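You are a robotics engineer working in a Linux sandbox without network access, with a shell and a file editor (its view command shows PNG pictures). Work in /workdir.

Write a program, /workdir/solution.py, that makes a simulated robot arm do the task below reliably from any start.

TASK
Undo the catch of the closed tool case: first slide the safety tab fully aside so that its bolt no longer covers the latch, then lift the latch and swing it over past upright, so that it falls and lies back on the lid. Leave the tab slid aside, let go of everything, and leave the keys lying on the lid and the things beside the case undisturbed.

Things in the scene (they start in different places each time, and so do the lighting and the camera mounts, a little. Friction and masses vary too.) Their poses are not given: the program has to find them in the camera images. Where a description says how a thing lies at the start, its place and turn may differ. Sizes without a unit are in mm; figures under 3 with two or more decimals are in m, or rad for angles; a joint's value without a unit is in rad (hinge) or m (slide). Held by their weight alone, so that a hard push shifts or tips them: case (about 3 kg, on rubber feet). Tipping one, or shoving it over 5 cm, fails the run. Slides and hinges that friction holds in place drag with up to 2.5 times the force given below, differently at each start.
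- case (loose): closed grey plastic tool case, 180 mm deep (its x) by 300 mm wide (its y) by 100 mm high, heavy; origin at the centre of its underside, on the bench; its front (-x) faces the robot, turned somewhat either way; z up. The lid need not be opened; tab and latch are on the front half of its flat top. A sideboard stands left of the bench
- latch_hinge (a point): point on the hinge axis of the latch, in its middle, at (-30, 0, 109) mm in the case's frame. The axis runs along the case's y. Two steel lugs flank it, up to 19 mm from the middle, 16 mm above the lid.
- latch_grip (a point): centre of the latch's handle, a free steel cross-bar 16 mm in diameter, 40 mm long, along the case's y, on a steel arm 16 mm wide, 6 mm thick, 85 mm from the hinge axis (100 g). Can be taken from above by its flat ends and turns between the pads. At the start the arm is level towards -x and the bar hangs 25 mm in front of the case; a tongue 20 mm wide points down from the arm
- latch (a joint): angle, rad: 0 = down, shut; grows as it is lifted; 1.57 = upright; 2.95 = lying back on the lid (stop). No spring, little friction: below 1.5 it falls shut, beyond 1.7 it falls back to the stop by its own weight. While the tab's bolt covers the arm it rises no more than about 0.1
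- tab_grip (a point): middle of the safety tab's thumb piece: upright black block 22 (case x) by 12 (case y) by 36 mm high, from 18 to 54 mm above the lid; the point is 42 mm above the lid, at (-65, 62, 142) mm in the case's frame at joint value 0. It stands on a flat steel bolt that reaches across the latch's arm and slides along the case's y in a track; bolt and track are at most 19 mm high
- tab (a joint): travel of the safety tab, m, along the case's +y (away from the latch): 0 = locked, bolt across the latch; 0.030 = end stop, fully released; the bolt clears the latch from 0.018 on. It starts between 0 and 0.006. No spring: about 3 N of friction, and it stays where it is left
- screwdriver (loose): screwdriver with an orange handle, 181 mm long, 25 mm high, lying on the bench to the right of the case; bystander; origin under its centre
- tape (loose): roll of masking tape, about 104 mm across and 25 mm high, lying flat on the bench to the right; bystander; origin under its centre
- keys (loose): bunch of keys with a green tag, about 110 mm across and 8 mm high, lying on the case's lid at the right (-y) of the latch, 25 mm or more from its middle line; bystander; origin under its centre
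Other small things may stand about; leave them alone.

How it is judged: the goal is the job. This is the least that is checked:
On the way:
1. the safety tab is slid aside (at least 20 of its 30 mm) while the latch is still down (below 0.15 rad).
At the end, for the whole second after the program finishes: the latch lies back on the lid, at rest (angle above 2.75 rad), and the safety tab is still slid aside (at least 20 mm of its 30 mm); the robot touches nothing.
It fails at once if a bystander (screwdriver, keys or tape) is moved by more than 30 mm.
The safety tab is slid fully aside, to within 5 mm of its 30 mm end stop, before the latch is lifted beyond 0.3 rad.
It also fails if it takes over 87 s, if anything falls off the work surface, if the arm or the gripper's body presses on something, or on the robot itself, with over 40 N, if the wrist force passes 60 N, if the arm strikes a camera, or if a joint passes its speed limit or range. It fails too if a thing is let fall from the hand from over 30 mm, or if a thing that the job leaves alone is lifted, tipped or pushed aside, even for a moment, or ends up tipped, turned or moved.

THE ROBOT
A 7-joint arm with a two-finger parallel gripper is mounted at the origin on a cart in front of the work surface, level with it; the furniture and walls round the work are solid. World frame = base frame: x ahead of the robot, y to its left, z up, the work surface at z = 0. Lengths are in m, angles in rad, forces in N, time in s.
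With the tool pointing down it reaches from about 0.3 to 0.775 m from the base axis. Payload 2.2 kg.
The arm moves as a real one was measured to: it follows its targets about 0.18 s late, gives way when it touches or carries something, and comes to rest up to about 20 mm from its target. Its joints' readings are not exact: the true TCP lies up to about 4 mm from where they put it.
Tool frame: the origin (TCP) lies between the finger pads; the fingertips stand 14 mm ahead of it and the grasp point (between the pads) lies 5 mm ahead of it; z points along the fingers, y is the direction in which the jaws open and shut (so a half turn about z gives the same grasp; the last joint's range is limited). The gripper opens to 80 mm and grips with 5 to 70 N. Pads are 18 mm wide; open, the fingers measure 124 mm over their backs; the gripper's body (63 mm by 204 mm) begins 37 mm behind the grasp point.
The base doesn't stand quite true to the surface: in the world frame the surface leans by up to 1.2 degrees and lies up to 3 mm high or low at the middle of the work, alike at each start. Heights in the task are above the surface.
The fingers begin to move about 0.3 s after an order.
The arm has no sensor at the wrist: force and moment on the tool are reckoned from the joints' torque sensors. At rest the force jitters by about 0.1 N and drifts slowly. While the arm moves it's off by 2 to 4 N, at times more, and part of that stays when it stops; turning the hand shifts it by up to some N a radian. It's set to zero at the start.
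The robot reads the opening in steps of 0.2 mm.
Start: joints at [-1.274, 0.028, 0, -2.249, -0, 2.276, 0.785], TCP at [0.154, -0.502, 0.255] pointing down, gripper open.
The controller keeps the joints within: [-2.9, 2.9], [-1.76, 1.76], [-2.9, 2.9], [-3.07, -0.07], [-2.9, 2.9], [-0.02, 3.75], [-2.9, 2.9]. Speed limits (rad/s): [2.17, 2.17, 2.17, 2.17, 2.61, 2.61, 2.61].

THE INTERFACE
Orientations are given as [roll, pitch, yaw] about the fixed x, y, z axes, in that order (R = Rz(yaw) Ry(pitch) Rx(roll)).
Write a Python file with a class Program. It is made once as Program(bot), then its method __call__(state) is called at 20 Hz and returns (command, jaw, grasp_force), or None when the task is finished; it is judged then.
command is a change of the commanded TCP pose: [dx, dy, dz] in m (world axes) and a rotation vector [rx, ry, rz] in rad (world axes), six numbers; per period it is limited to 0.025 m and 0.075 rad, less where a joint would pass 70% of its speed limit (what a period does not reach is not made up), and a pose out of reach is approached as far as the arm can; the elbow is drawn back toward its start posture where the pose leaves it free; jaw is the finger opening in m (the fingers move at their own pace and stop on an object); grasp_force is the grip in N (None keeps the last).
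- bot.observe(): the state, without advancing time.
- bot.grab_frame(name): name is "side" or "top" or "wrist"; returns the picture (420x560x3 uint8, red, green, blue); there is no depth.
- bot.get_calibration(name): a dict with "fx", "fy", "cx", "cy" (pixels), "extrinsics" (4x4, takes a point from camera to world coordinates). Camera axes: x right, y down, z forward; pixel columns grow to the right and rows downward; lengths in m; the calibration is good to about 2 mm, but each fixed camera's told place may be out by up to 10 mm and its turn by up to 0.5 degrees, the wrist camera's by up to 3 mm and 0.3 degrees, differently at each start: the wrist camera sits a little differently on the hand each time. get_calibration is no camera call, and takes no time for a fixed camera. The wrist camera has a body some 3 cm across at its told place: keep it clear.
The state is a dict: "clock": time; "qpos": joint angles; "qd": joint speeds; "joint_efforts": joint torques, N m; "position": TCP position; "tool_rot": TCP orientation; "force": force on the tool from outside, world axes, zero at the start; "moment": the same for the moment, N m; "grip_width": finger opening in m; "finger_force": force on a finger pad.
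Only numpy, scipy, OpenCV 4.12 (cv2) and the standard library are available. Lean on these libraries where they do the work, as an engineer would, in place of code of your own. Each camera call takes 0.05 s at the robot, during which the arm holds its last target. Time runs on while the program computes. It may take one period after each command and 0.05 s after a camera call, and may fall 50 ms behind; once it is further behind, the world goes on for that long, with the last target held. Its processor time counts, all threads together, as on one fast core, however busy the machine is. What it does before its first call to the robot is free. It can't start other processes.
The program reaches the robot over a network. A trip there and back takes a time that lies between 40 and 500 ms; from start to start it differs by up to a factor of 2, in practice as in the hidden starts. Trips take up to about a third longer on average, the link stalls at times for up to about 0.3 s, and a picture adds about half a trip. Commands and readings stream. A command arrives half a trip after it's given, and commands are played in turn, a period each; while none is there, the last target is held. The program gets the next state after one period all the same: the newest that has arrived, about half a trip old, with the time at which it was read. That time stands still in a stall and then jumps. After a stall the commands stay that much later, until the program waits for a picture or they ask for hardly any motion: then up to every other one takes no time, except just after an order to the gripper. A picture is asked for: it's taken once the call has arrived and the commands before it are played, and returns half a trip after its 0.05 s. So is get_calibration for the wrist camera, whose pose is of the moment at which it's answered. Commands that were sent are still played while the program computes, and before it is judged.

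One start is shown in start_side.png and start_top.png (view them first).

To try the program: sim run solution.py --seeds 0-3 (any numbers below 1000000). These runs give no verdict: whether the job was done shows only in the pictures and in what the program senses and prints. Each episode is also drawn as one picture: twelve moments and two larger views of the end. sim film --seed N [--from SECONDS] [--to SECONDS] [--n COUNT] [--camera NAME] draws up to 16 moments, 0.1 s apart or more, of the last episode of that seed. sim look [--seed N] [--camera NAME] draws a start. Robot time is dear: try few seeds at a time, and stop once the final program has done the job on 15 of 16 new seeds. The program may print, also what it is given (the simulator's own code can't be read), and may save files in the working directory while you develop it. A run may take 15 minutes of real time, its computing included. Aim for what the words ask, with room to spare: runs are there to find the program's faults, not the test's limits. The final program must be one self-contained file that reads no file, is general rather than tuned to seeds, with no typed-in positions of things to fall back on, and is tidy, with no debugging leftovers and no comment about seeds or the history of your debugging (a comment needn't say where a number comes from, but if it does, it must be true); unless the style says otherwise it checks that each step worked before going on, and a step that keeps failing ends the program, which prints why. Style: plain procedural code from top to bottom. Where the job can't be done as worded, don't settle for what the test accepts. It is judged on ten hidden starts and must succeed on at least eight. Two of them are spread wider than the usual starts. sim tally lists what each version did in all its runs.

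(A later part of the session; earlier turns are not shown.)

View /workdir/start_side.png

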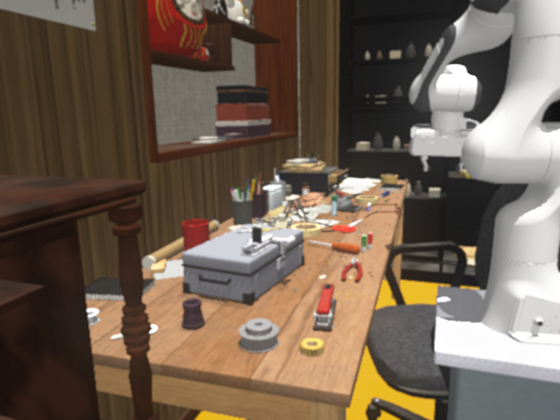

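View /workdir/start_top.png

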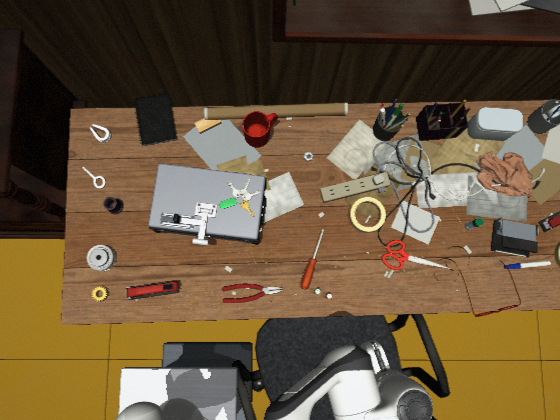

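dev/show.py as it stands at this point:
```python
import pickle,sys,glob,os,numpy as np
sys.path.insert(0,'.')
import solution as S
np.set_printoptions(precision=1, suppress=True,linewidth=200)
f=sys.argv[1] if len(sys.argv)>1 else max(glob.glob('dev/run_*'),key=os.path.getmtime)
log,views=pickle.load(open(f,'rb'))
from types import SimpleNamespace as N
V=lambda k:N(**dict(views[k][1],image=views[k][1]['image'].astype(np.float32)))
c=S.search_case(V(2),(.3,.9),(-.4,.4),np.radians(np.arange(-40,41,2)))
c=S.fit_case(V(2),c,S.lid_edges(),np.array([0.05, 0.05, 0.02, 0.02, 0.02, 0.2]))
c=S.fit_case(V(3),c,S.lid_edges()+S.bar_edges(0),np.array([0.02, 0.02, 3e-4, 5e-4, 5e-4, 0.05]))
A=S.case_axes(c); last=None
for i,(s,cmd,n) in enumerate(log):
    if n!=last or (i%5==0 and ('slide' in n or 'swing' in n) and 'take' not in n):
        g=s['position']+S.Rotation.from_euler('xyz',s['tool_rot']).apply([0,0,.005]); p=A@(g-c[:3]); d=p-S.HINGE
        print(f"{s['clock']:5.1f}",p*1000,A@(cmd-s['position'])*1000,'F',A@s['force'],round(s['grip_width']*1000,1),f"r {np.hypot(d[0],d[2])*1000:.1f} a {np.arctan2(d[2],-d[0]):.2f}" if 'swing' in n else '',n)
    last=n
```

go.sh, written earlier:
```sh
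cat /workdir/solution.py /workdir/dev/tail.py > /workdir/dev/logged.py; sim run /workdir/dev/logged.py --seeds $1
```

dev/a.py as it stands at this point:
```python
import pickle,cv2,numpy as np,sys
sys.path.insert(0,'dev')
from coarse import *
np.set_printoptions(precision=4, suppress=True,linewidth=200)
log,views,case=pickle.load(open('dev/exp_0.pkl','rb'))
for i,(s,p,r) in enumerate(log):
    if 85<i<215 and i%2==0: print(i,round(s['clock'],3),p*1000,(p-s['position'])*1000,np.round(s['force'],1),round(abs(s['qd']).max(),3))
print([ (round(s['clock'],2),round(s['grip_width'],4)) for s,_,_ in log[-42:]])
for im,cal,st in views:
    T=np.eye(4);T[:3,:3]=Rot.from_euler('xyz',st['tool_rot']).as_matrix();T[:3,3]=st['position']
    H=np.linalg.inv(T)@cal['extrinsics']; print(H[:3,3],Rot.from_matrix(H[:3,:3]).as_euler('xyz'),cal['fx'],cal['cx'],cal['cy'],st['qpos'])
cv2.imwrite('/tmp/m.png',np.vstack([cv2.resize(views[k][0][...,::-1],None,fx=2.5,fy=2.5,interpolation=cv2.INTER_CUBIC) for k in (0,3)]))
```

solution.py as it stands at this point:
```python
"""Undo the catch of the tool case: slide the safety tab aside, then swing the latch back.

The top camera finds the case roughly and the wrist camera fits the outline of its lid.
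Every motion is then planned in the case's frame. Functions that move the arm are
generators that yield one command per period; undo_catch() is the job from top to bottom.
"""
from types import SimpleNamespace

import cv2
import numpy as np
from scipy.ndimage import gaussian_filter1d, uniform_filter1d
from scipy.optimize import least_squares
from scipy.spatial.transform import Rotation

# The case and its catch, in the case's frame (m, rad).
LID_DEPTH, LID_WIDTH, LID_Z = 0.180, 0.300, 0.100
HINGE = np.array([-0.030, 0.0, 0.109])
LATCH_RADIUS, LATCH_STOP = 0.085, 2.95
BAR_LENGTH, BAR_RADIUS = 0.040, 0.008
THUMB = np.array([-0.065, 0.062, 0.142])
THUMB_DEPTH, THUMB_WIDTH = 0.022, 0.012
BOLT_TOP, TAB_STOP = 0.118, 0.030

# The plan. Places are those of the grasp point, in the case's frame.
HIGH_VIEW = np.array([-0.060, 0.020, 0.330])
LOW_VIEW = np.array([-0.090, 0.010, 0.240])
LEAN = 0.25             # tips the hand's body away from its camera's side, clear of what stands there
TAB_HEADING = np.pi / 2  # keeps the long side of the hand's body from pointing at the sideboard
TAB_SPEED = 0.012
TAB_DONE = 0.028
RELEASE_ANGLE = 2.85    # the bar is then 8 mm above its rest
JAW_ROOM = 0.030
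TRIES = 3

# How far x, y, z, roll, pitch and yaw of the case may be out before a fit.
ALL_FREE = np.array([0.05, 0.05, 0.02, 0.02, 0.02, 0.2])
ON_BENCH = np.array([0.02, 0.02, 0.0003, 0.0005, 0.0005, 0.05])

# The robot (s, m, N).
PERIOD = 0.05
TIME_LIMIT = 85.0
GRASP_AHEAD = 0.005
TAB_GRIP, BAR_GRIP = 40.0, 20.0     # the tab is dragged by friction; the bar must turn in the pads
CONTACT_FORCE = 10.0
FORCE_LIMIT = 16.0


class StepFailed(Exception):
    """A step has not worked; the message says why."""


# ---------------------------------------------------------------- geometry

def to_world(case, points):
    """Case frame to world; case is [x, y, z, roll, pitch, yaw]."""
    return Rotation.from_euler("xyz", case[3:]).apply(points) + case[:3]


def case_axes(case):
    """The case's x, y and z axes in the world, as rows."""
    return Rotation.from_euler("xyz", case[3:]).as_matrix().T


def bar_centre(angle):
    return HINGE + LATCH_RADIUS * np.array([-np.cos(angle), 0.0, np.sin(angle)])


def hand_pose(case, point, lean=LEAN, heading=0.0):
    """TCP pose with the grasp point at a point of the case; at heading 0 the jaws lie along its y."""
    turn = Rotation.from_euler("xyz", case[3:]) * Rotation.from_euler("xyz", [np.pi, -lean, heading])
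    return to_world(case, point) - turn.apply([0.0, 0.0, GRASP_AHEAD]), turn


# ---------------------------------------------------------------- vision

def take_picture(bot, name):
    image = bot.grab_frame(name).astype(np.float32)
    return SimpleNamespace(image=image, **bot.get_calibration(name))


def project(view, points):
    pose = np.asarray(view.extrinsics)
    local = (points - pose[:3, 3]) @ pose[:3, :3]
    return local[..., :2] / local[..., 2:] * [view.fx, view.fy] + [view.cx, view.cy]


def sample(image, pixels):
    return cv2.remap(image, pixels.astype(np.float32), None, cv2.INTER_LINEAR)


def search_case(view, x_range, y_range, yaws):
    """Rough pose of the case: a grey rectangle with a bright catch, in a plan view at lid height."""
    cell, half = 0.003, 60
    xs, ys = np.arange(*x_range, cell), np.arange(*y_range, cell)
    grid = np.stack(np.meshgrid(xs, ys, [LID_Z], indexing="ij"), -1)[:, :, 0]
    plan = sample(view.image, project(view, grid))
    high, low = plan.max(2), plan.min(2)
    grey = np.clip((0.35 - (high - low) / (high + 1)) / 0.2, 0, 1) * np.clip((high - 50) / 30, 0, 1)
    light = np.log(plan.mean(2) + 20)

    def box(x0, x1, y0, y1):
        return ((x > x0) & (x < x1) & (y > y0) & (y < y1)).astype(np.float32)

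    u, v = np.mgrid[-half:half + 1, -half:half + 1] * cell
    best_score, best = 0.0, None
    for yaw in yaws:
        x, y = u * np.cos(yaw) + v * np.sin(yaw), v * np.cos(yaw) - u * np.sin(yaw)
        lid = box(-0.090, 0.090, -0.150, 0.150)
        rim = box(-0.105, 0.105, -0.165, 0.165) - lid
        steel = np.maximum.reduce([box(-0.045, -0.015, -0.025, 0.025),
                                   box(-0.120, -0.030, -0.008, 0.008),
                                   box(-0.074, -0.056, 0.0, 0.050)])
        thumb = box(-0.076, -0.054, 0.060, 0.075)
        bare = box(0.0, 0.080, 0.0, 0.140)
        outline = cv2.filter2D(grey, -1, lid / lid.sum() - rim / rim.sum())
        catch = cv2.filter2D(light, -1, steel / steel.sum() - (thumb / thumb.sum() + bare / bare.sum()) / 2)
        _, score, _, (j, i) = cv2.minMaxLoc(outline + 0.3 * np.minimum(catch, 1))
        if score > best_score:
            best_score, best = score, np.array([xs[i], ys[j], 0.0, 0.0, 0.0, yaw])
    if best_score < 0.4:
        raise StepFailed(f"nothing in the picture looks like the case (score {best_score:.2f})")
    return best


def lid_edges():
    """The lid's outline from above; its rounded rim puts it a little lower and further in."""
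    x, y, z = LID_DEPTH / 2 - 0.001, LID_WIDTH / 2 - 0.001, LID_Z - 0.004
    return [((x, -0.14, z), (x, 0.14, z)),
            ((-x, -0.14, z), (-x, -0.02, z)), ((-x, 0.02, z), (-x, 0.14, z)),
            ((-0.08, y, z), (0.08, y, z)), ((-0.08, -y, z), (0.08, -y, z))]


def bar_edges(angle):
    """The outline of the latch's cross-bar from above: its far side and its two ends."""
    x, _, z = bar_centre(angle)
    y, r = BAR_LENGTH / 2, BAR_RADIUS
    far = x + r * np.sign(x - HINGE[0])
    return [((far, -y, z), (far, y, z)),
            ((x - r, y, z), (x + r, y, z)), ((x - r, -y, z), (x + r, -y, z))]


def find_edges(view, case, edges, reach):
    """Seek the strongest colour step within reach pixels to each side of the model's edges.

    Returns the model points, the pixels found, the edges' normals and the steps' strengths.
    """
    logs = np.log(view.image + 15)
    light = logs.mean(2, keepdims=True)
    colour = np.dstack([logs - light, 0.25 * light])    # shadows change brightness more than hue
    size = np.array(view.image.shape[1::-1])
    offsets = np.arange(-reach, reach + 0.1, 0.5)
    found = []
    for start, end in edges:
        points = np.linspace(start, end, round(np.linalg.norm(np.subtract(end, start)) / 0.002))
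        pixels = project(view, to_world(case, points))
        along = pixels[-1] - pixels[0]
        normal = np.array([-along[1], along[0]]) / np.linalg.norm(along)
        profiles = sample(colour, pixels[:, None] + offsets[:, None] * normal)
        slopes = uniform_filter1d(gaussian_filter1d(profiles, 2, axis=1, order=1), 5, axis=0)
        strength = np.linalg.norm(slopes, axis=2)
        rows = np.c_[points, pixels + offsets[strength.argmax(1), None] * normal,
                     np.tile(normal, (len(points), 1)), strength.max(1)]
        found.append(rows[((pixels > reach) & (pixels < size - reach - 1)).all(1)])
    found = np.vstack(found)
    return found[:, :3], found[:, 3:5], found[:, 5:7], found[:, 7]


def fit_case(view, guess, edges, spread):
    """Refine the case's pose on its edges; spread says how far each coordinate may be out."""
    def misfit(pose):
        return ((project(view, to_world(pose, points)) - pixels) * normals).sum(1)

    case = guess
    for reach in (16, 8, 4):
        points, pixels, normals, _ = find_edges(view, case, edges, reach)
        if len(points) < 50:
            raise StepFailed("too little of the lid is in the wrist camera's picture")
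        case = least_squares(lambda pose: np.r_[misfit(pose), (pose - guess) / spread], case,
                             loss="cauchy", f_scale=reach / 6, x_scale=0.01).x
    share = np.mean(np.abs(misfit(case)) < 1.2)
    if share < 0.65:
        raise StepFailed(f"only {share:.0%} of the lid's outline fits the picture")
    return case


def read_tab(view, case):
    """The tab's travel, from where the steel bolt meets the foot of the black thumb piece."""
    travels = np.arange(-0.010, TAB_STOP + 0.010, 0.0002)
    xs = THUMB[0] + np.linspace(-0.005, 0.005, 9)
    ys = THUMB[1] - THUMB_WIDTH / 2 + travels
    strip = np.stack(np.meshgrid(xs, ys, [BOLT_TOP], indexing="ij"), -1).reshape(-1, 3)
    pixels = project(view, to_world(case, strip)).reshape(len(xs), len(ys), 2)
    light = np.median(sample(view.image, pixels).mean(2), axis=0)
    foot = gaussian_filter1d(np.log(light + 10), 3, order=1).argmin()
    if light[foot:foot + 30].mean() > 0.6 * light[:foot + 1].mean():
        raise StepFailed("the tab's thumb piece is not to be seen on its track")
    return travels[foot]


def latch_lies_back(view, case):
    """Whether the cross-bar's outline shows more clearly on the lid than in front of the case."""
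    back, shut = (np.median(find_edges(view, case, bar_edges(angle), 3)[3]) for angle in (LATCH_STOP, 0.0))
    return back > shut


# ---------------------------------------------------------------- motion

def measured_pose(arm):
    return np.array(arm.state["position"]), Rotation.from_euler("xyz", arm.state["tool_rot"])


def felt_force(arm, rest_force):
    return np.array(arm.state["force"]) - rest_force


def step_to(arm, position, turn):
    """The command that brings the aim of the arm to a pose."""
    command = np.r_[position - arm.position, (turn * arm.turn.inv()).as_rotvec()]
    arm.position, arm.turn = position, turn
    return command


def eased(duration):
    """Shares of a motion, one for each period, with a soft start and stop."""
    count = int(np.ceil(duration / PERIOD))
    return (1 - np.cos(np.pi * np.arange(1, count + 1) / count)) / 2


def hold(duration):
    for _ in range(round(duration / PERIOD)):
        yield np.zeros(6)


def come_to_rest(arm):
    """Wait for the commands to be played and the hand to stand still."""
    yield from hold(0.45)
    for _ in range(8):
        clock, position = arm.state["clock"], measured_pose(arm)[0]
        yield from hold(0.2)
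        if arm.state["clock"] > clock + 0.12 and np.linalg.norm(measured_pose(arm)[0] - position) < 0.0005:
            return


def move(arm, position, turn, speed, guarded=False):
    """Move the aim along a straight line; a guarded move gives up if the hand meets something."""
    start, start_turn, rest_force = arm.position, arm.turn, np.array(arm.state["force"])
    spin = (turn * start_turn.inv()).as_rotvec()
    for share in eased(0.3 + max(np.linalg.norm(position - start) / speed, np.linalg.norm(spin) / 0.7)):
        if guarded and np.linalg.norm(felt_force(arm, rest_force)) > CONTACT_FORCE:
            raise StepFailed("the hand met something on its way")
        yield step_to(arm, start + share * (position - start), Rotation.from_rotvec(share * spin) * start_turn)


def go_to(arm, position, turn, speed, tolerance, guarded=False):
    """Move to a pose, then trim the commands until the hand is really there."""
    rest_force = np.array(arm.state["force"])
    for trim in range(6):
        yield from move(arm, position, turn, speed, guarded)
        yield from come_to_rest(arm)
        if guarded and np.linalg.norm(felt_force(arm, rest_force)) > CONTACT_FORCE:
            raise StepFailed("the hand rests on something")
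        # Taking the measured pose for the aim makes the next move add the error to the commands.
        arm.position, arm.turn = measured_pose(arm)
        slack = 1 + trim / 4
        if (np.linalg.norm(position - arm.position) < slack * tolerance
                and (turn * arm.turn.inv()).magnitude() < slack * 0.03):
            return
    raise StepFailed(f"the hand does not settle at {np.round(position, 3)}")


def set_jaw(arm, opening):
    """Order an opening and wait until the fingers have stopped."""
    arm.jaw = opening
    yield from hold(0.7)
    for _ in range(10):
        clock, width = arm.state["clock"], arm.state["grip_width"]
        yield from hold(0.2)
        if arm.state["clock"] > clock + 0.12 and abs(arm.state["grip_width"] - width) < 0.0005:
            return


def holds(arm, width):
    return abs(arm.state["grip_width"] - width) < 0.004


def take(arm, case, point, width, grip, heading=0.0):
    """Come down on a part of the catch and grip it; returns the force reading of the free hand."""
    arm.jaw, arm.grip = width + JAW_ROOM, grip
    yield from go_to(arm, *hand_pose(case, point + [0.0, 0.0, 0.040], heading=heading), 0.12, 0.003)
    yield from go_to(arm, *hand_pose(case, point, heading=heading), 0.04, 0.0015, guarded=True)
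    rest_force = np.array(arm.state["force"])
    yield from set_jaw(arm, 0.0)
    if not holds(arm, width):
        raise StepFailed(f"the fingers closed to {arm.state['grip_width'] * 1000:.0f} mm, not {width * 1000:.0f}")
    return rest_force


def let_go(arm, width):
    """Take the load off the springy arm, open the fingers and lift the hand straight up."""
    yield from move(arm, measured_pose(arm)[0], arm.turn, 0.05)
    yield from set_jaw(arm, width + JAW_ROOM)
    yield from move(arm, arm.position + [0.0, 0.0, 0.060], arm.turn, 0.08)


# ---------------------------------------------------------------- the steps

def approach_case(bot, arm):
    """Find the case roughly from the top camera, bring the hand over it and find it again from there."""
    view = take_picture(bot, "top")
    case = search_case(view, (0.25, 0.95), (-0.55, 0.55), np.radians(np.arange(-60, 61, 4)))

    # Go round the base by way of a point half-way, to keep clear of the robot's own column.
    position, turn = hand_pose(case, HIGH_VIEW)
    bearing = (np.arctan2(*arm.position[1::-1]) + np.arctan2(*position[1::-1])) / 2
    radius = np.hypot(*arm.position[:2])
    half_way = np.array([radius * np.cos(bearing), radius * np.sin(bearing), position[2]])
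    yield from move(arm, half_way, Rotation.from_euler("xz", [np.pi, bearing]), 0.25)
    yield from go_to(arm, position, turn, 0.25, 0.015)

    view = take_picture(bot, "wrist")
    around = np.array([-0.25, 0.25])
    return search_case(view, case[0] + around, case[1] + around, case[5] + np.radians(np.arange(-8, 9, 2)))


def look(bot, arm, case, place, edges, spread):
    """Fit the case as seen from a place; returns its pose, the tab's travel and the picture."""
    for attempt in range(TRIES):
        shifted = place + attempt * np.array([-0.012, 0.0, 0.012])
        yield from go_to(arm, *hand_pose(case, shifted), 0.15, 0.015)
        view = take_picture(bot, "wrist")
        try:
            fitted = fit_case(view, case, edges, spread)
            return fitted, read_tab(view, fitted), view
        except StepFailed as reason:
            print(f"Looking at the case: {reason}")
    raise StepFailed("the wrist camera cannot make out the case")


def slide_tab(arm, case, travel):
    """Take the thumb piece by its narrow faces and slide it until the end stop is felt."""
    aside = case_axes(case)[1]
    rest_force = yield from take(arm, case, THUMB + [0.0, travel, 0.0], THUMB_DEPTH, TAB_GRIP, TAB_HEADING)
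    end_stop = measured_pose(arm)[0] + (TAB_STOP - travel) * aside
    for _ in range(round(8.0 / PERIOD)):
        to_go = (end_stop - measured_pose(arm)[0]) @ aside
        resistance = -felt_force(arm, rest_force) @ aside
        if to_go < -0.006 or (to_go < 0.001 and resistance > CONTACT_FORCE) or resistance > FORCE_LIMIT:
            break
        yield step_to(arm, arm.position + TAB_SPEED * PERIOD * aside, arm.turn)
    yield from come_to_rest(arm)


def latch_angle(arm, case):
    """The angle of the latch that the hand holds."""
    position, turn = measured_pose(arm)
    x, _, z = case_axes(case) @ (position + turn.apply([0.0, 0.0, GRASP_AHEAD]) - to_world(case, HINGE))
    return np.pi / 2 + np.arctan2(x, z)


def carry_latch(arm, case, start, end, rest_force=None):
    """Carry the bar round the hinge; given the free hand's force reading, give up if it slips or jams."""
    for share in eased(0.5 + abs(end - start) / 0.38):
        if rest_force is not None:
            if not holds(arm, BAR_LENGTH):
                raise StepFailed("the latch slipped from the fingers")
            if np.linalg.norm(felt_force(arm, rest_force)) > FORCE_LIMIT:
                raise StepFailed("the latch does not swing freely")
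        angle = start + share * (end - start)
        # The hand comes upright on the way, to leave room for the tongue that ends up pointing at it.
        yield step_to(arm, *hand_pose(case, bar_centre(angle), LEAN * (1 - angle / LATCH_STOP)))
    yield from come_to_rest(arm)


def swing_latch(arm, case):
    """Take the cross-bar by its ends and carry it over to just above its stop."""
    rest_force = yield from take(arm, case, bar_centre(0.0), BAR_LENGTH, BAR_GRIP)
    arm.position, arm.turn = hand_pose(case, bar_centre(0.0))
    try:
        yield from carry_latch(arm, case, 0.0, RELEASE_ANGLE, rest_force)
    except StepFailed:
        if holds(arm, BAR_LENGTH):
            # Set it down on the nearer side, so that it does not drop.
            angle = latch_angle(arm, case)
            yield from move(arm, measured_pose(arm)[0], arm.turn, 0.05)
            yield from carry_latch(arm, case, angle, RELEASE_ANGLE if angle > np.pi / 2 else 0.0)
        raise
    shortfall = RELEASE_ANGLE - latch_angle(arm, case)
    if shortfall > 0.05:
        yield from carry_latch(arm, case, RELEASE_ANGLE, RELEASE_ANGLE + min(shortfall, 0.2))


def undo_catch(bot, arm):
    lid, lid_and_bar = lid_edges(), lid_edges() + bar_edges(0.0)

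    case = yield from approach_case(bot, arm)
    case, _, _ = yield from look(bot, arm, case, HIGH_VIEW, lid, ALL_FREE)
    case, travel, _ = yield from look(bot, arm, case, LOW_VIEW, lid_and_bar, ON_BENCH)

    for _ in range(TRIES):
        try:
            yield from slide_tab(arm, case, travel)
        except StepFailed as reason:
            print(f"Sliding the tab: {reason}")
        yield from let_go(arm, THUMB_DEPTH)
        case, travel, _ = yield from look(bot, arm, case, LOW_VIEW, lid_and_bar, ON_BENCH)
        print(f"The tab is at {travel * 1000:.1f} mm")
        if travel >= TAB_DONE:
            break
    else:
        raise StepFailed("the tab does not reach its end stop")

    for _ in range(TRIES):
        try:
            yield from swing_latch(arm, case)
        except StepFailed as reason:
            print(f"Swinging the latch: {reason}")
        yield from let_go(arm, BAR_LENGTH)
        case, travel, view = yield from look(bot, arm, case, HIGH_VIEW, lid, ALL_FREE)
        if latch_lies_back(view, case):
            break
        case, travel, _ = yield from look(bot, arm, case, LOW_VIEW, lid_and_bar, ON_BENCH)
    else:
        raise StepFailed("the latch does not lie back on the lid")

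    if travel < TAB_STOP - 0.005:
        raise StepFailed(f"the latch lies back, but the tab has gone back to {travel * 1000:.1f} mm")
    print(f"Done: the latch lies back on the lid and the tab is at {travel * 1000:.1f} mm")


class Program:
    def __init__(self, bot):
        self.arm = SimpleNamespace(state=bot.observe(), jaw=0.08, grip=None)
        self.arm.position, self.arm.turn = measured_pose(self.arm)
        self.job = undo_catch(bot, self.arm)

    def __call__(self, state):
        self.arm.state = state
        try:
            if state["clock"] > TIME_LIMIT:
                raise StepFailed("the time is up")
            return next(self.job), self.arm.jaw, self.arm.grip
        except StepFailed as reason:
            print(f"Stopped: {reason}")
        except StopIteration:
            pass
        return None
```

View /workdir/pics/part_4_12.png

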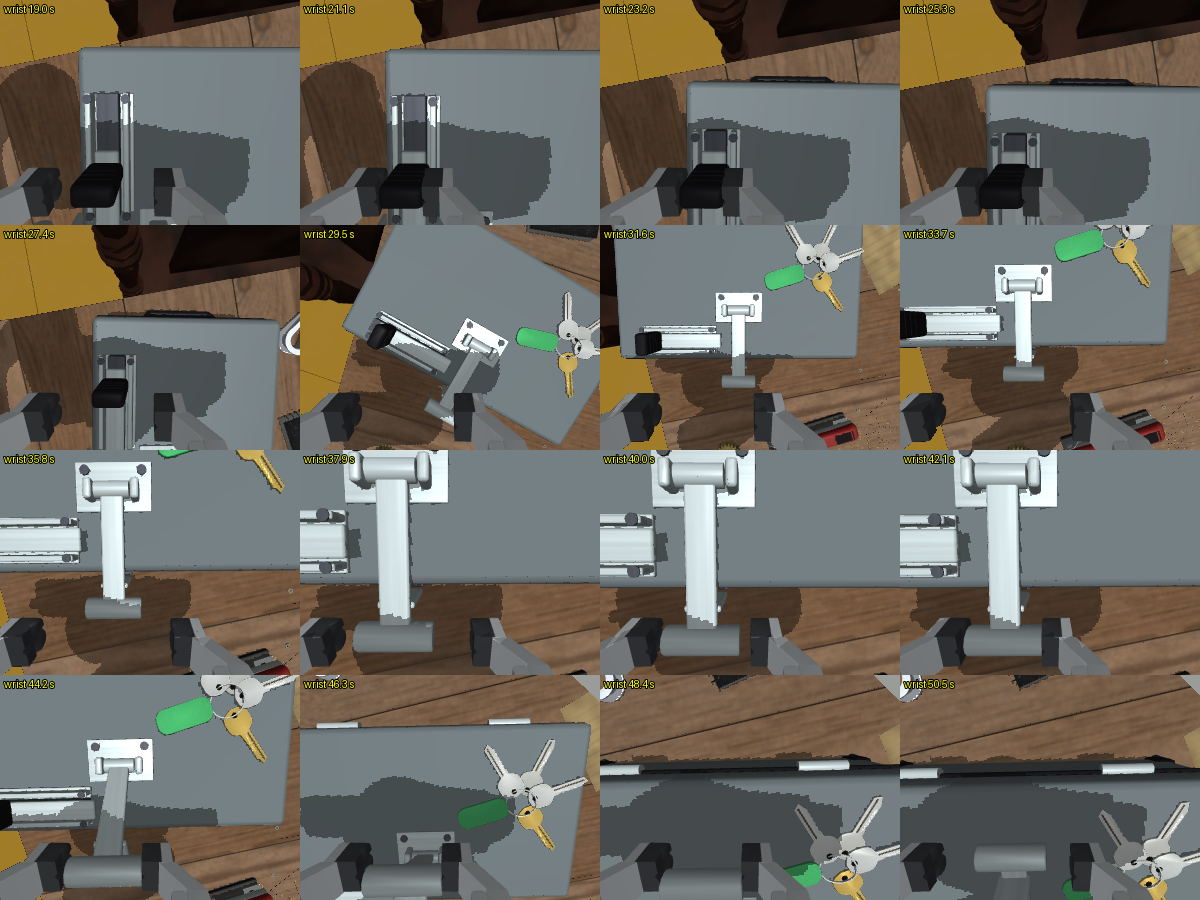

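```bash
cd /workdir; python3 - <<'E'
s=open('solution.py').read()
s=s.replace("GRASP_AHEAD = 0.005\n","GRASP_AHEAD = 0.0015                # from the TCP to the point about which a part turns in the pads\n")
open('solution.py','w').write(s)
E
cat > dev/sum.py <<'E'
import pickle,sys,glob,os,numpy as np,cv2
sys.path.insert(0,'.')
import solution as S
from types import SimpleNamespace as N
np.set_printoptions(precision=1, suppress=True,linewidth=200)
fs=sys.argv[1:]; ims=[]
for f in fs:
    log,views=pickle.load(open(f,'rb'))
    V=lambda k:N(**dict(views[k][1],image=views[k][1]['image'].astype(np.float32)))
    c=S.search_case(V(2),(.3,.9),(-.4,.4),np.radians(np.arange(-40,41,2)))
    c0=S.fit_case(V(2),c,S.lid_edges(),S.ALL_FREE)
    c=S.fit_case(V(4),c0,S.lid_edges()+S.bar_edges(0),S.ON_BENCH)
    ce=S.fit_case(V(-1),c,S.lid_edges(),S.ALL_FREE)
    def share(v,c,e):
        p,px,n,_=S.find_edges(v,c,e,4); return round(float(np.mean(abs(((S.project(v,S.to_world(c,p))-px)*n).sum(1))<1.2)),2)
    st=[[round(float(np.median(S.find_edges(v,cc,S.bar_edges(a),3)[3]))*1000,1) for a in (2.95,0)] for v,cc in ((V(2),c0),(V(-1),ce))]
    A=S.case_axes(c); rs=[];F=[]
    for s,cmd,n in log:
        if 'carry' in n:
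            g=s['position']+S.Rotation.from_euler('xyz',s['tool_rot']).apply([0,0,S.GRASP_AHEAD]); d=A@(g-c[:3])-S.HINGE
            rs.append((np.hypot(d[0],d[2])*1000,np.arctan2(d[2],-d[0]))); F.append(s['force'])
    rs=np.array(rs); F=np.array(F); q=np.array([s['qpos'] for s,_,_ in log])
    lo=np.array([-2.9,-1.76,-2.9,-3.07,-2.9,-.02,-2.9]);hi=np.array([2.9,1.76,2.9,-.07,2.9,3.75,2.9])
    Fa=np.array([s['force'] for s,_,_ in log]); k=np.linalg.norm(Fa,axis=1).argmax()
    print(f[8:15],'case',c0*1000,'end-start',(ce-c0)[[0,1,5]]*1000,'\n   share',share(V(2),c0,S.lid_edges()),share(V(4),c,S.lid_edges()+S.bar_edges(0)),'bar back/shut',st,'tab0 %.1f'%(1000*S.read_tab(V(3),S.fit_case(V(3),c0,S.lid_edges()+S.bar_edges(0),S.ON_BENCH))),
      'r %.1f %.1f..%.1f %.1f a %.2f'%(rs[0,0],rs[:,0].min(),rs[:,0].max(),rs[-1,0],rs[-1,1]),'swingF %.1f'%np.linalg.norm(F-F[0],axis=1).max(),'qmargin %.2f'%min((q-lo).min(),(hi-q).min()),'peak',log[k][2],Fa[k])
    ims.append(np.hstack([cv2.resize(views[k][1]['image'][...,::-1],None,fx=.6,fy=.6,interpolation=cv2.INTER_AREA) for k in (2,4,-1)]))
if len(ims)%2: ims.append(ims[0]*0)
cv2.imwrite('/tmp/m.png',np.vstack([np.hstack(ims[i:i+2]) for i in range(0,len(ims),2)]))
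E
bash dev/go.sh 6,8,28,35 | tee /tmp/o.txt; python3 dev/sum.py $(grep -o 'dev/run_.*pkl' /tmp/o.txt)
```

View /tmp/m.png

```text
seed 6: ran (56.69 s, 1.23 s of it while the program computed)
  peaks (forces smoothed over 0.04 s; joint_speed as a share of its limit): {'wrist_N': 12.8, 'joint_speed': 0.46}
  printed:
    The tab is at 30.6 mm
    Done: the latch lies back on the lid and the tab is at 31.2 mm
    /workdir/dev/run_0.35676_1799218704.pkl
seed 8: ran (54.58 s, 1.29 s of it while the program computed)
  peaks (forces smoothed over 0.04 s; joint_speed as a share of its limit): {'wrist_N': 10.97, 'joint_speed': 0.46}
  printed:
    The tab is at 30.8 mm
    Done: the latch lies back on the lid and the tab is at 31.0 mm
    /workdir/dev/run_0.34943_1799218704.pkl
seed 28: ran (53.74 s, 1.02 s of it while the program computed)
  peaks (forces smoothed over 0.04 s; joint_speed as a share of its limit): {'wrist_N': 14.44, 'joint_speed': 0.55}
  printed:
    The tab is at 30.8 mm
    Done: the latch lies back on the lid and the tab is at 30.8 mm
    /workdir/dev/run_0.34336_1799218701.pkl
seed 35: ran (55.24 s, 1.54 s of it while the program computed)
  peaks (forces smoothed over 0.04 s; joint_speed as a share of its limit): {'wrist_N': 10.72, 'joint_speed': 0.38}
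  printed:
    The tab is at 31.0 mm
    Done: the latch lies back on the lid and the tab is at 31.0 mm
    /workdir/dev/run_0.36911_1799218702.pkl
seed 6 drawn, picture: /workdir/pics/film_8_6.png
seed 8 drawn, picture: /workdir/pics/film_8_8.png
seed 28 drawn, picture: /workdir/pics/film_8_28.png
seed 35 drawn, picture: /workdir/pics/film_8_35.png
4 run
0.35676 case [ 640.9 -179.4    3.   -29.7    0.  -502.6] end-start [ 0.5  0.2 -0.6] 
   share 1.0 1.0 bar back/shut [[0.6, 57.2], [10.3, 3.4]] tab0 6.4 r 84.4 82.1..91.0 91.0 a 2.84 swingF 6.2 qmargin 0.69 peak let_go/move [-11.6 -15.4   2.8]
0.34943 case [570.5  97.8  -2.8 -23.7  15.3 180.5] end-start [0.6 0.2 0.7] 
   share 1.0 0.99 bar back/shut [[0.5, 53.9], [9.9, 3.3]] tab0 5.8 r 84.7 82.6..90.9 90.9 a 2.85 swingF 9.0 qmargin 0.39 peak slide_tab/take/go_to/move [ 9.4 11.9  1.8]
0.34336 case [ 559.3    7.6   -1.3  -24.1  -21.7 -639.4] end-start [0.4 0.2 0.3] 
   share 1.0 0.98 bar back/shut [[0.6, 55.6], [10.5, 8.1]] tab0 0.6 r 83.7 80.3..85.3 85.3 a 2.86 swingF 10.6 qmargin 0.49 peak swing_latch/take/set_jaw/hold [-13.1  -2.5  11.7]
0.36911 case [ 636.2 -140.    -2.9  -21.6   15.4   89.4] end-start [ 0.9 -0.1 -1.1] 
   share 0.99 0.99 bar back/shut [[0.7, 50.3], [7.9, 7.1]] tab0 1.2 r 84.3 83.9..89.2 89.2 a 2.86 swingF 7.1 qmargin 0.65 peak swing_latch/take/set_jaw/hold [-6.6 12.6  3. ]
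```

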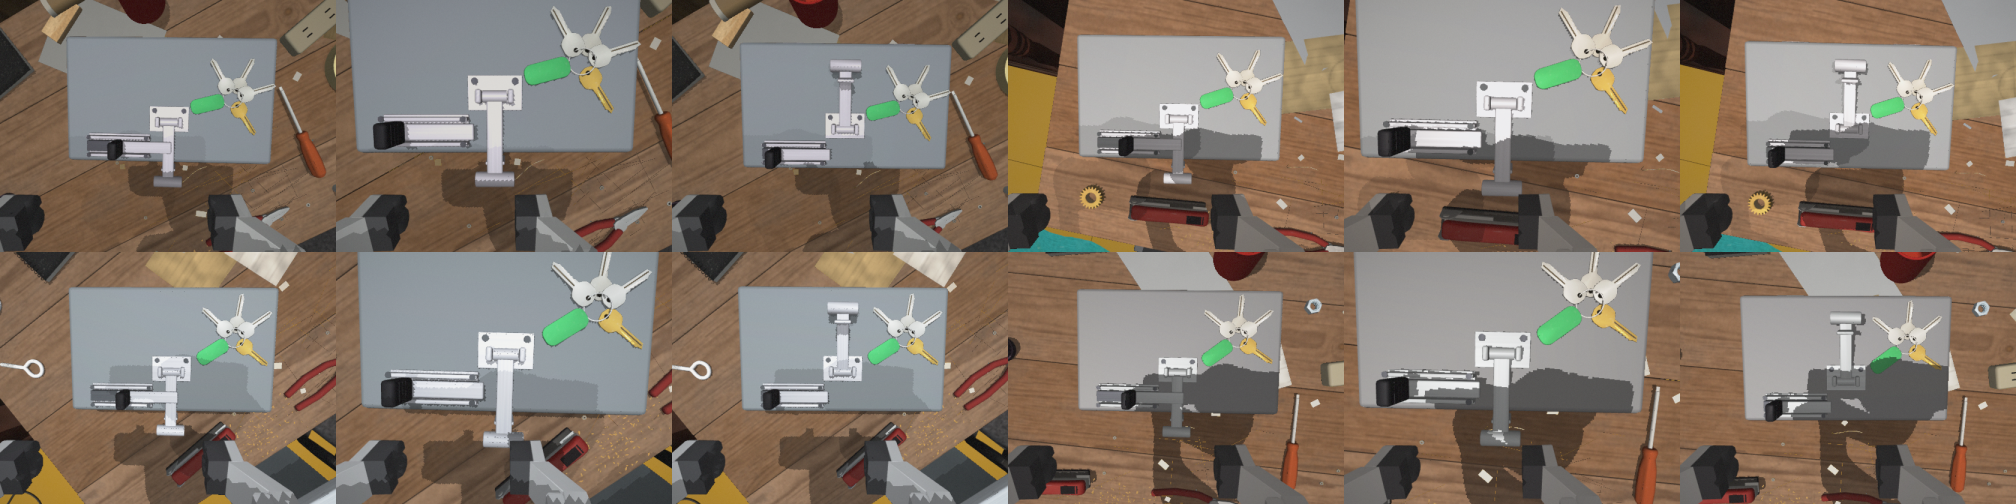

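```bash
cd /workdir; cat > dev/guard.py <<'E'
import pickle,sys,numpy as np
np.set_printoptions(precision=1, suppress=True,linewidth=200)
for f in sys.argv[1:]:
    log,_=pickle.load(open(f,'rb')); out=[]
    for part in ('slide_tab','swing_latch'):
        L=[(s,n) for s,c,n in log if n.startswith(part)]
        T=[s for s,n in L if 'take/go_to' in n]; zf=T[-1]['position'][2]
        i=max(k for k,s in enumerate(T) if s['position'][2]>zf+.038)
        F=np.array([s['force'] for s in T[i-6:]]); rest=np.array(T[-1]['force'])
        J=[s for s,n in L if 'set_jaw' in n]
        G=np.array([s['force'] for s,n in L if 'take' not in n])
        out.append(f"{part}: descent {np.linalg.norm(F-F[0],axis=1).max():.1f} close {max(np.linalg.norm(s['force']-rest) for s in J):.1f} shift {(J[-1]['position']-J[0]['position'])*1000} work {np.linalg.norm(G-rest,axis=1).max():.1f}")
    print(f[8:15],' | '.join(out))
E
python3 dev/guard.py dev/run_*; python3 dev/show.py dev/run_0.34336* | sed -n '8,75p'; sim film --seed 28 --from 36 --to 49 --n 12 --camera wrist; sim tally
```

```text
0.34336 slide_tab: descent 2.5 close 12.6 shift [-3.9  4.3 -0.9] work 12.8 | swing_latch: descent 3.0 close 15.8 shift [-0.4 -1.8  0.1] work 8.6
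0.34943 slide_tab: descent 3.0 close 14.0 shift [-2.  -0.3 -0.2] work 12.6 | swing_latch: descent 3.2 close 0.5 shift [0.  0.1 0. ] work 9.3
0.35323 slide_tab: descent 2.9 close 14.7 shift [-3.8  1.9 -0.3] work 11.4 | swing_latch: descent 2.1 close 4.2 shift [0.4 1.2 0. ] work 8.5
0.35676 slide_tab: descent 4.3 close 13.4 shift [-2.5  1.4 -0.3] work 11.4 | swing_latch: descent 4.3 close 4.7 shift [ 1.2  2.4 -0.2] work 7.0
0.36911 slide_tab: descent 1.8 close 0.6 shift [0. 0. 0.] work 12.9 | swing_latch: descent 2.4 close 10.4 shift [ 0.2  2.2 -0.1] work 8.0
0.37465 slide_tab: descent 2.9 close 6.6 shift [0.8 0.8 0.1] work 12.0 | swing_latch: descent 2.1 close 4.3 shift [1.  1.9 0.2] work 7.9
  9.0 [-81.3  12.8 238. ] [0.6 2.1 1.5] F [-1.   2.3  1.3] 79.9  slide_tab/take/go_to/move
 12.0 [-68.2  57.5 180.3] [ 4.1  8.1 -0. ] F [-4.6  0.5  0.4] 52.0  slide_tab/take/go_to/come_to_rest/hold
 12.7 [-67.   60.4 178.2] [3.  5.4 2.1] F [-4.3 -1.4  2. ] 52.0  slide_tab/take/go_to/move
 13.0 [-67.2  60.5 178.3] [5.4 8.2 2.6] F [-4.2 -1.7  1.7] 52.0  slide_tab/take/go_to/come_to_rest/hold
 13.7 [-64.9  63.5 178.9] [3.  5.2 1.8] F [-3.9 -1.4  2.3] 52.0  slide_tab/take/go_to/move
 15.0 [-67.3  61.6 144.9] [ 5.2  7.  -4.2] F [-3.2 -0.8  3. ] 52.0  slide_tab/take/go_to/come_to_rest/hold
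 15.7 [-66.6  62.1 140. ] [4.7 6.6 0.7] F [-3.1  0.3  3.5] 52.0  slide_tab/take/go_to/move
 16.1 [-65.8  62.6 140.3] [ 5.5  7.4 -0.9] F [-3.1  0.1  3.3] 52.0  slide_tab/take/go_to/come_to_rest/hold
 16.7 [-63.3  64.7 139.1] [3.  5.3 0.4] F [-3.3  0.5  3.1] 52.0  slide_tab/take/go_to/move
 17.1 [-63.3  64.7 139.1] [1.4 4.1 0.1] F [-3.3  0.6  3. ] 52.0  slide_tab/take/go_to/come_to_rest/hold
 17.8 [-63.1  64.8 139.1] [1.3 4.  0.1] F [-3.2  0.6  2.9] 52.0  slide_tab/take/set_jaw/hold
 18.9 [-68.9  66.  138.4] [7.  3.4 0.8] F [-4.2  0.9  3.5] 21.6  slide_tab
 19.0 [-68.9  66.  138.4] [7.  5.2 0.8] F [-4.3  0.9  3.6] 21.6  slide_tab
 19.3 [-68.9  66.  138.4] [7.  8.2 0.8] F [-4.3  0.9  3.6] 21.6  slide_tab
 19.5 [-68.9  66.  138.4] [ 7.  11.2  0.8] F [-3.9 -0.   3.3] 21.6  slide_tab
 19.8 [-68.9  66.1 138.4] [ 7.  14.1  0.7] F [-3.6 -1.3  2.8] 21.6  slide_tab
 20.0 [-69.   66.1 138.4] [ 7.  17.1  0.7] F [-3.6 -2.8  2.8] 21.6  slide_tab
 20.3 [-69.   66.2 138.4] [ 7.  20.   0.8] F [-3.8 -4.4  3.2] 21.6  slide_tab
 20.5 [-69.   67.8 138.4] [ 7.1 21.4  0.7] F [-4.3 -5.5  2.7] 21.6  slide_tab
 20.8 [-69.2  70.9 138.5] [ 7.3 21.3  0.7] F [-5.2 -6.1  3.2] 21.6  slide_tab
 21.0 [-69.3  73.8 138.5] [ 7.4 21.5  0.7] F [-4.8 -6.4  3.7] 21.6  slide_tab
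 21.3 [-69.4  76.9 138.5] [ 7.5 21.3  0.7] F [-5.1 -6.3  3.5] 21.6  slide_tab
 21.5 [-69.5  80.1 138.6] [ 7.5 21.2  0.6] F [-4.9 -6.9  4.3] 21.6  slide_tab
 21.8 [-69.6  83.4 138.6] [ 7.6 20.9  0.6] F [-5.7 -7.1  4.3] 21.6  slide_tab
 22.0 [-69.6  86.6 138.6] [ 7.7 20.6  0.6] F [-6.4 -6.9  4.7] 21.6  slide_tab
 22.3 [-69.7  89.7 138.6] [ 7.8 20.6  0.5] F [-6.4 -7.3  5.4] 21.6  slide_tab
 22.5 [-69.8  92.9 138.7] [ 7.9 20.4  0.5] F [-7.  -7.1  6.2] 21.6  slide_tab
 22.8 [-69.8  95.3 138.6] [ 7.9 21.   0.6] F [-7.6 -9.3  7.1] 21.6  slide_tab
 22.9 [-69.8  95.3 138.6] [ 7.9 22.2  0.6] F [-6.9 -9.4  6.7] 21.6  slide_tab/come_to_rest/hold
 23.0 [-69.8  95.3 138.6] [ 7.9 22.1  0.6] F [ -6.8 -10.    6.7] 21.6  slide_tab/come_to_rest/hold
 23.3 [-69.8  95.3 138.5] [ 7.8 22.1  0.6] F [ -7.1 -10.9   7.1] 21.6  slide_tab/come_to_rest/hold
 23.5 [-69.8  95.3 138.5] [ 7.8 22.1  0.6] F [ -7.  -10.9   7.1] 21.6  slide_tab/come_to_rest/hold
 23.6 [-69.8  95.3 138.5] [ 7.8 21.9  0.6] F [ -7.1 -10.9   7.1] 21.6  let_go/move
 24.3 [-69.8  95.2 138.4] [1.3 4.1 0.1] F [-6.8 -8.7  8.5] 21.6  let_go/set_jaw/hold
 25.4 [-69.2  95.6 138.4] [0.7 3.8 0.5] F [-3.6 -1.1  2.7] 52.0  let_go/move
 26.4 [-67.   98.9 177.4] [-0.1 -0.9 21.3] F [-2.3 -0.2 -1.1] 52.0  look/go_to/move
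 29.0 [-82.1  22.5 228.3] [-5.2 -8.3  8.6] F [-1.7  4.1  0.6] 52.0  look/go_to/come_to_rest/hold
 29.6 [-84.   19.6 229.8] [-3.5 -5.6  6.8] F [-0.3  4.5  1. ] 52.0 r 132.3 a 1.15 swing_latch/take/go_to/move
 31.1 [-113.3   -3.8  168.1] [ -4.6  -1.7 -15.1] F [-0.9  2.2  2. ] 69.9 r 102.2 a 0.62 swing_latch/take/go_to/come_to_rest/hold
 31.7 [-119.4   -6.2  152.3] [1.6 0.8 0.5] F [-1.   2.   1.5] 69.9 r 99.3 a 0.45 swing_latch/take/go_to/move
 32.1 [-119.3   -5.9  152.4] [ 6.2  6.4 -5.8] F [-1.2  1.9  1.6] 69.9 r 99.3 a 0.45 swing_latch/take/go_to/come_to_rest/hold
 33.0 [-117.    -3.4  146.3] [4.  4.1 0.3] F [-1.6  1.6  0.2] 69.9 r 94.7 a 0.41 swing_latch/take/go_to/move
 33.3 [-116.4   -3.8  146.4] [ 5.8  7.8 -0.2] F [-1.6  1.9  0.3] 69.9 r 94.1 a 0.41 swing_latch/take/go_to/come_to_rest/hold
 34.0 [-115.5   -3.1  146.1] [ 4.9  7.1 -0.1] F [-1.8  1.5 -0.1] 69.9 r 93.2 a 0.41 swing_latch/take/go_to/move
 35.3 [-115.2   -1.3  114.6] [ 5.4  8.4 -8.6] F [-3.2  0.6  1.4] 69.9 r 85.4 a 0.07 swing_latch/take/go_to/come_to_rest/hold
 36.0 [-114.1    0.2  106.1] [ 4.3  6.9 -0.1] F [-3.6  0.6  1.1] 69.9 r 84.2 a -0.03 swing_latch/take/set_jaw/hold
 37.1 [-113.3   -1.5  106.1] [ 3.6  8.6 -0.1] F [-7.7 -4.2  6.9] 39.7 r 83.4 a -0.03 swing_latch/carry_latch
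 37.1 [-113.3   -1.5  106.1] [ 3.6  8.6 -0.1] F [-7.6 -4.   6.5] 39.7 r 83.4 a -0.03 swing_latch/carry_latch
 37.4 [-113.3   -1.5  106.1] [3.6 8.6 0.9] F [-7.3 -3.6  5.4] 39.7 r 83.4 a -0.03 swing_latch/carry_latch
 37.6 [-113.3   -1.5  106.2] [3.6 8.6 3.1] F [-7.3 -3.3  4.7] 39.7 r 83.4 a -0.03 swing_latch/carry_latch
 37.9 [-113.3   -1.5  106.2] [3.8 8.6 6.4] F [-7.3 -3.2  4.4] 39.7 r 83.4 a -0.03 swing_latch/carry_latch
 38.1 [-113.3   -1.4  106.2] [ 4.3  8.5 10.8] F [-6.6 -3.1  3.9] 39.7 r 83.4 a -0.03 swing_latch/carry_latch
 38.4 [-113.3   -1.3  106.3] [ 5.2  8.4 16.2] F [-7.1 -3.7  3.8] 39.7 r 83.3 a -0.03 swing_latch/carry_latch
 38.6 [-113.2   -1.4  106.4] [ 6.6  8.5 22.4] F [-6.8 -2.4  0.3] 39.7 r 83.2 a -0.03 swing_latch/carry_latch
 38.9 [-113.1   -1.3  108.4] [ 8.8  8.4 27.5] F [-6.6 -2.5 -1.7] 39.7 r 83.1 a -0.01 swing_latch/carry_latch
 39.1 [-112.7   -1.4  112.5] [11.7  8.4 30.9] F [-5.7 -2.4 -3.3] 39.7 r 82.8 a 0.04 swing_latch/carry_latch
 39.4 [-111.4   -1.5  119.7] [14.9  8.6 31.7] F [-6.4 -2.5 -2.3] 39.7 r 82.1 a 0.13 swing_latch/carry_latch
 39.6 [-109.    -1.5  128.4] [18.2  8.7 30.9] F [-6.6 -3.3 -2.3] 39.7 r 81.4 a 0.24 swing_latch/carry_latch
 39.9 [-105.5   -1.5  137.1] [21.7  8.7 29.8] F [-7.5 -2.4 -1.3] 39.7 r 80.6 a 0.36 swing_latch/carry_latch
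 40.1 [-100.7   -1.5  145.9] [25.2  8.6 28.1] F [-7.6 -3.   1.3] 39.7 r 79.7 a 0.48 swing_latch/carry_latch
 40.4 [-94.   -1.4 155.1] [28.1  8.6 25. ] F [-8.3 -4.   1.7] 39.7 r 78.8 a 0.62 swing_latch/carry_latch
 40.6 [-85.   -1.3 164.3] [29.6  8.5 20.7] F [-7.9 -3.8  3.6] 39.7 r 78.0 a 0.79 swing_latch/carry_latch
 40.9 [-73.6  -1.2 172.9] [29.5  8.5 15.5] F [-5.1 -2.7  1.3] 39.7 r 77.4 a 0.97 swing_latch/carry_latch
 41.1 [-61.5  -1.1 179.6] [29.1  8.4 10.7] F [-3.6 -1.4 -0.8] 39.7 r 77.3 a 1.15 swing_latch/carry_latch
 41.4 [-50.8  -0.9 183.4] [30.2  8.2  7.1] F [-4.4 -0.  -1. ] 39.7 r 77.2 a 1.30 swing_latch/carry_latch
 41.6 [-38.7  -0.7 185.9] [29.6  8.   3.2] F [-3.2 -1.4  0.3] 39.7 r 77.4 a 1.46 swing_latch/carry_latch
 41.9 [-26.6  -0.5 186.6] [28.6  7.8 -0.4] F [-3.  -2.   1.2] 39.7 r 77.7 a 1.61 swing_latch/carry_latch
 42.1 [-14.8  -0.2 185.6] [26.9  7.6 -3.6] F [-4.1 -1.1  1.5] 39.7 r 78.1 a 1.77 swing_latch/carry_latch
picture: /workdir/pics/part_5_28.png
version 1, dev/probe.py: 1 runs, on seeds 0; peak wrist force 0 N, highest fall 0 mm, largest shift of a thing to be left alone 0 mm
version 2, dev/exp.py: 1 runs, on seeds 4; peak wrist force 1 N, highest fall 0 mm, largest shift of a thing to be left alone 0 mm
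version 3, /workdir/dev/logged.py: 1 runs, on seeds 4; peak wrist force 10 N, highest fall 0 mm, largest shift of a thing to be left alone 0 mm
version 4, /workdir/dev/logged.py: 1 runs, on seeds 12; peak wrist force 14 N, highest fall 0 mm, largest shift of a thing to be left alone 0 mm
version 5, /workdir/dev/logged.py: 4 runs, on seeds 6,8,28,35; peak wrist force 14 N, highest fall 0 mm, largest shift of a thing to be left alone 0 mm
The program as it stands hasn't run.
```

View /workdir/pics/part_5_28.png

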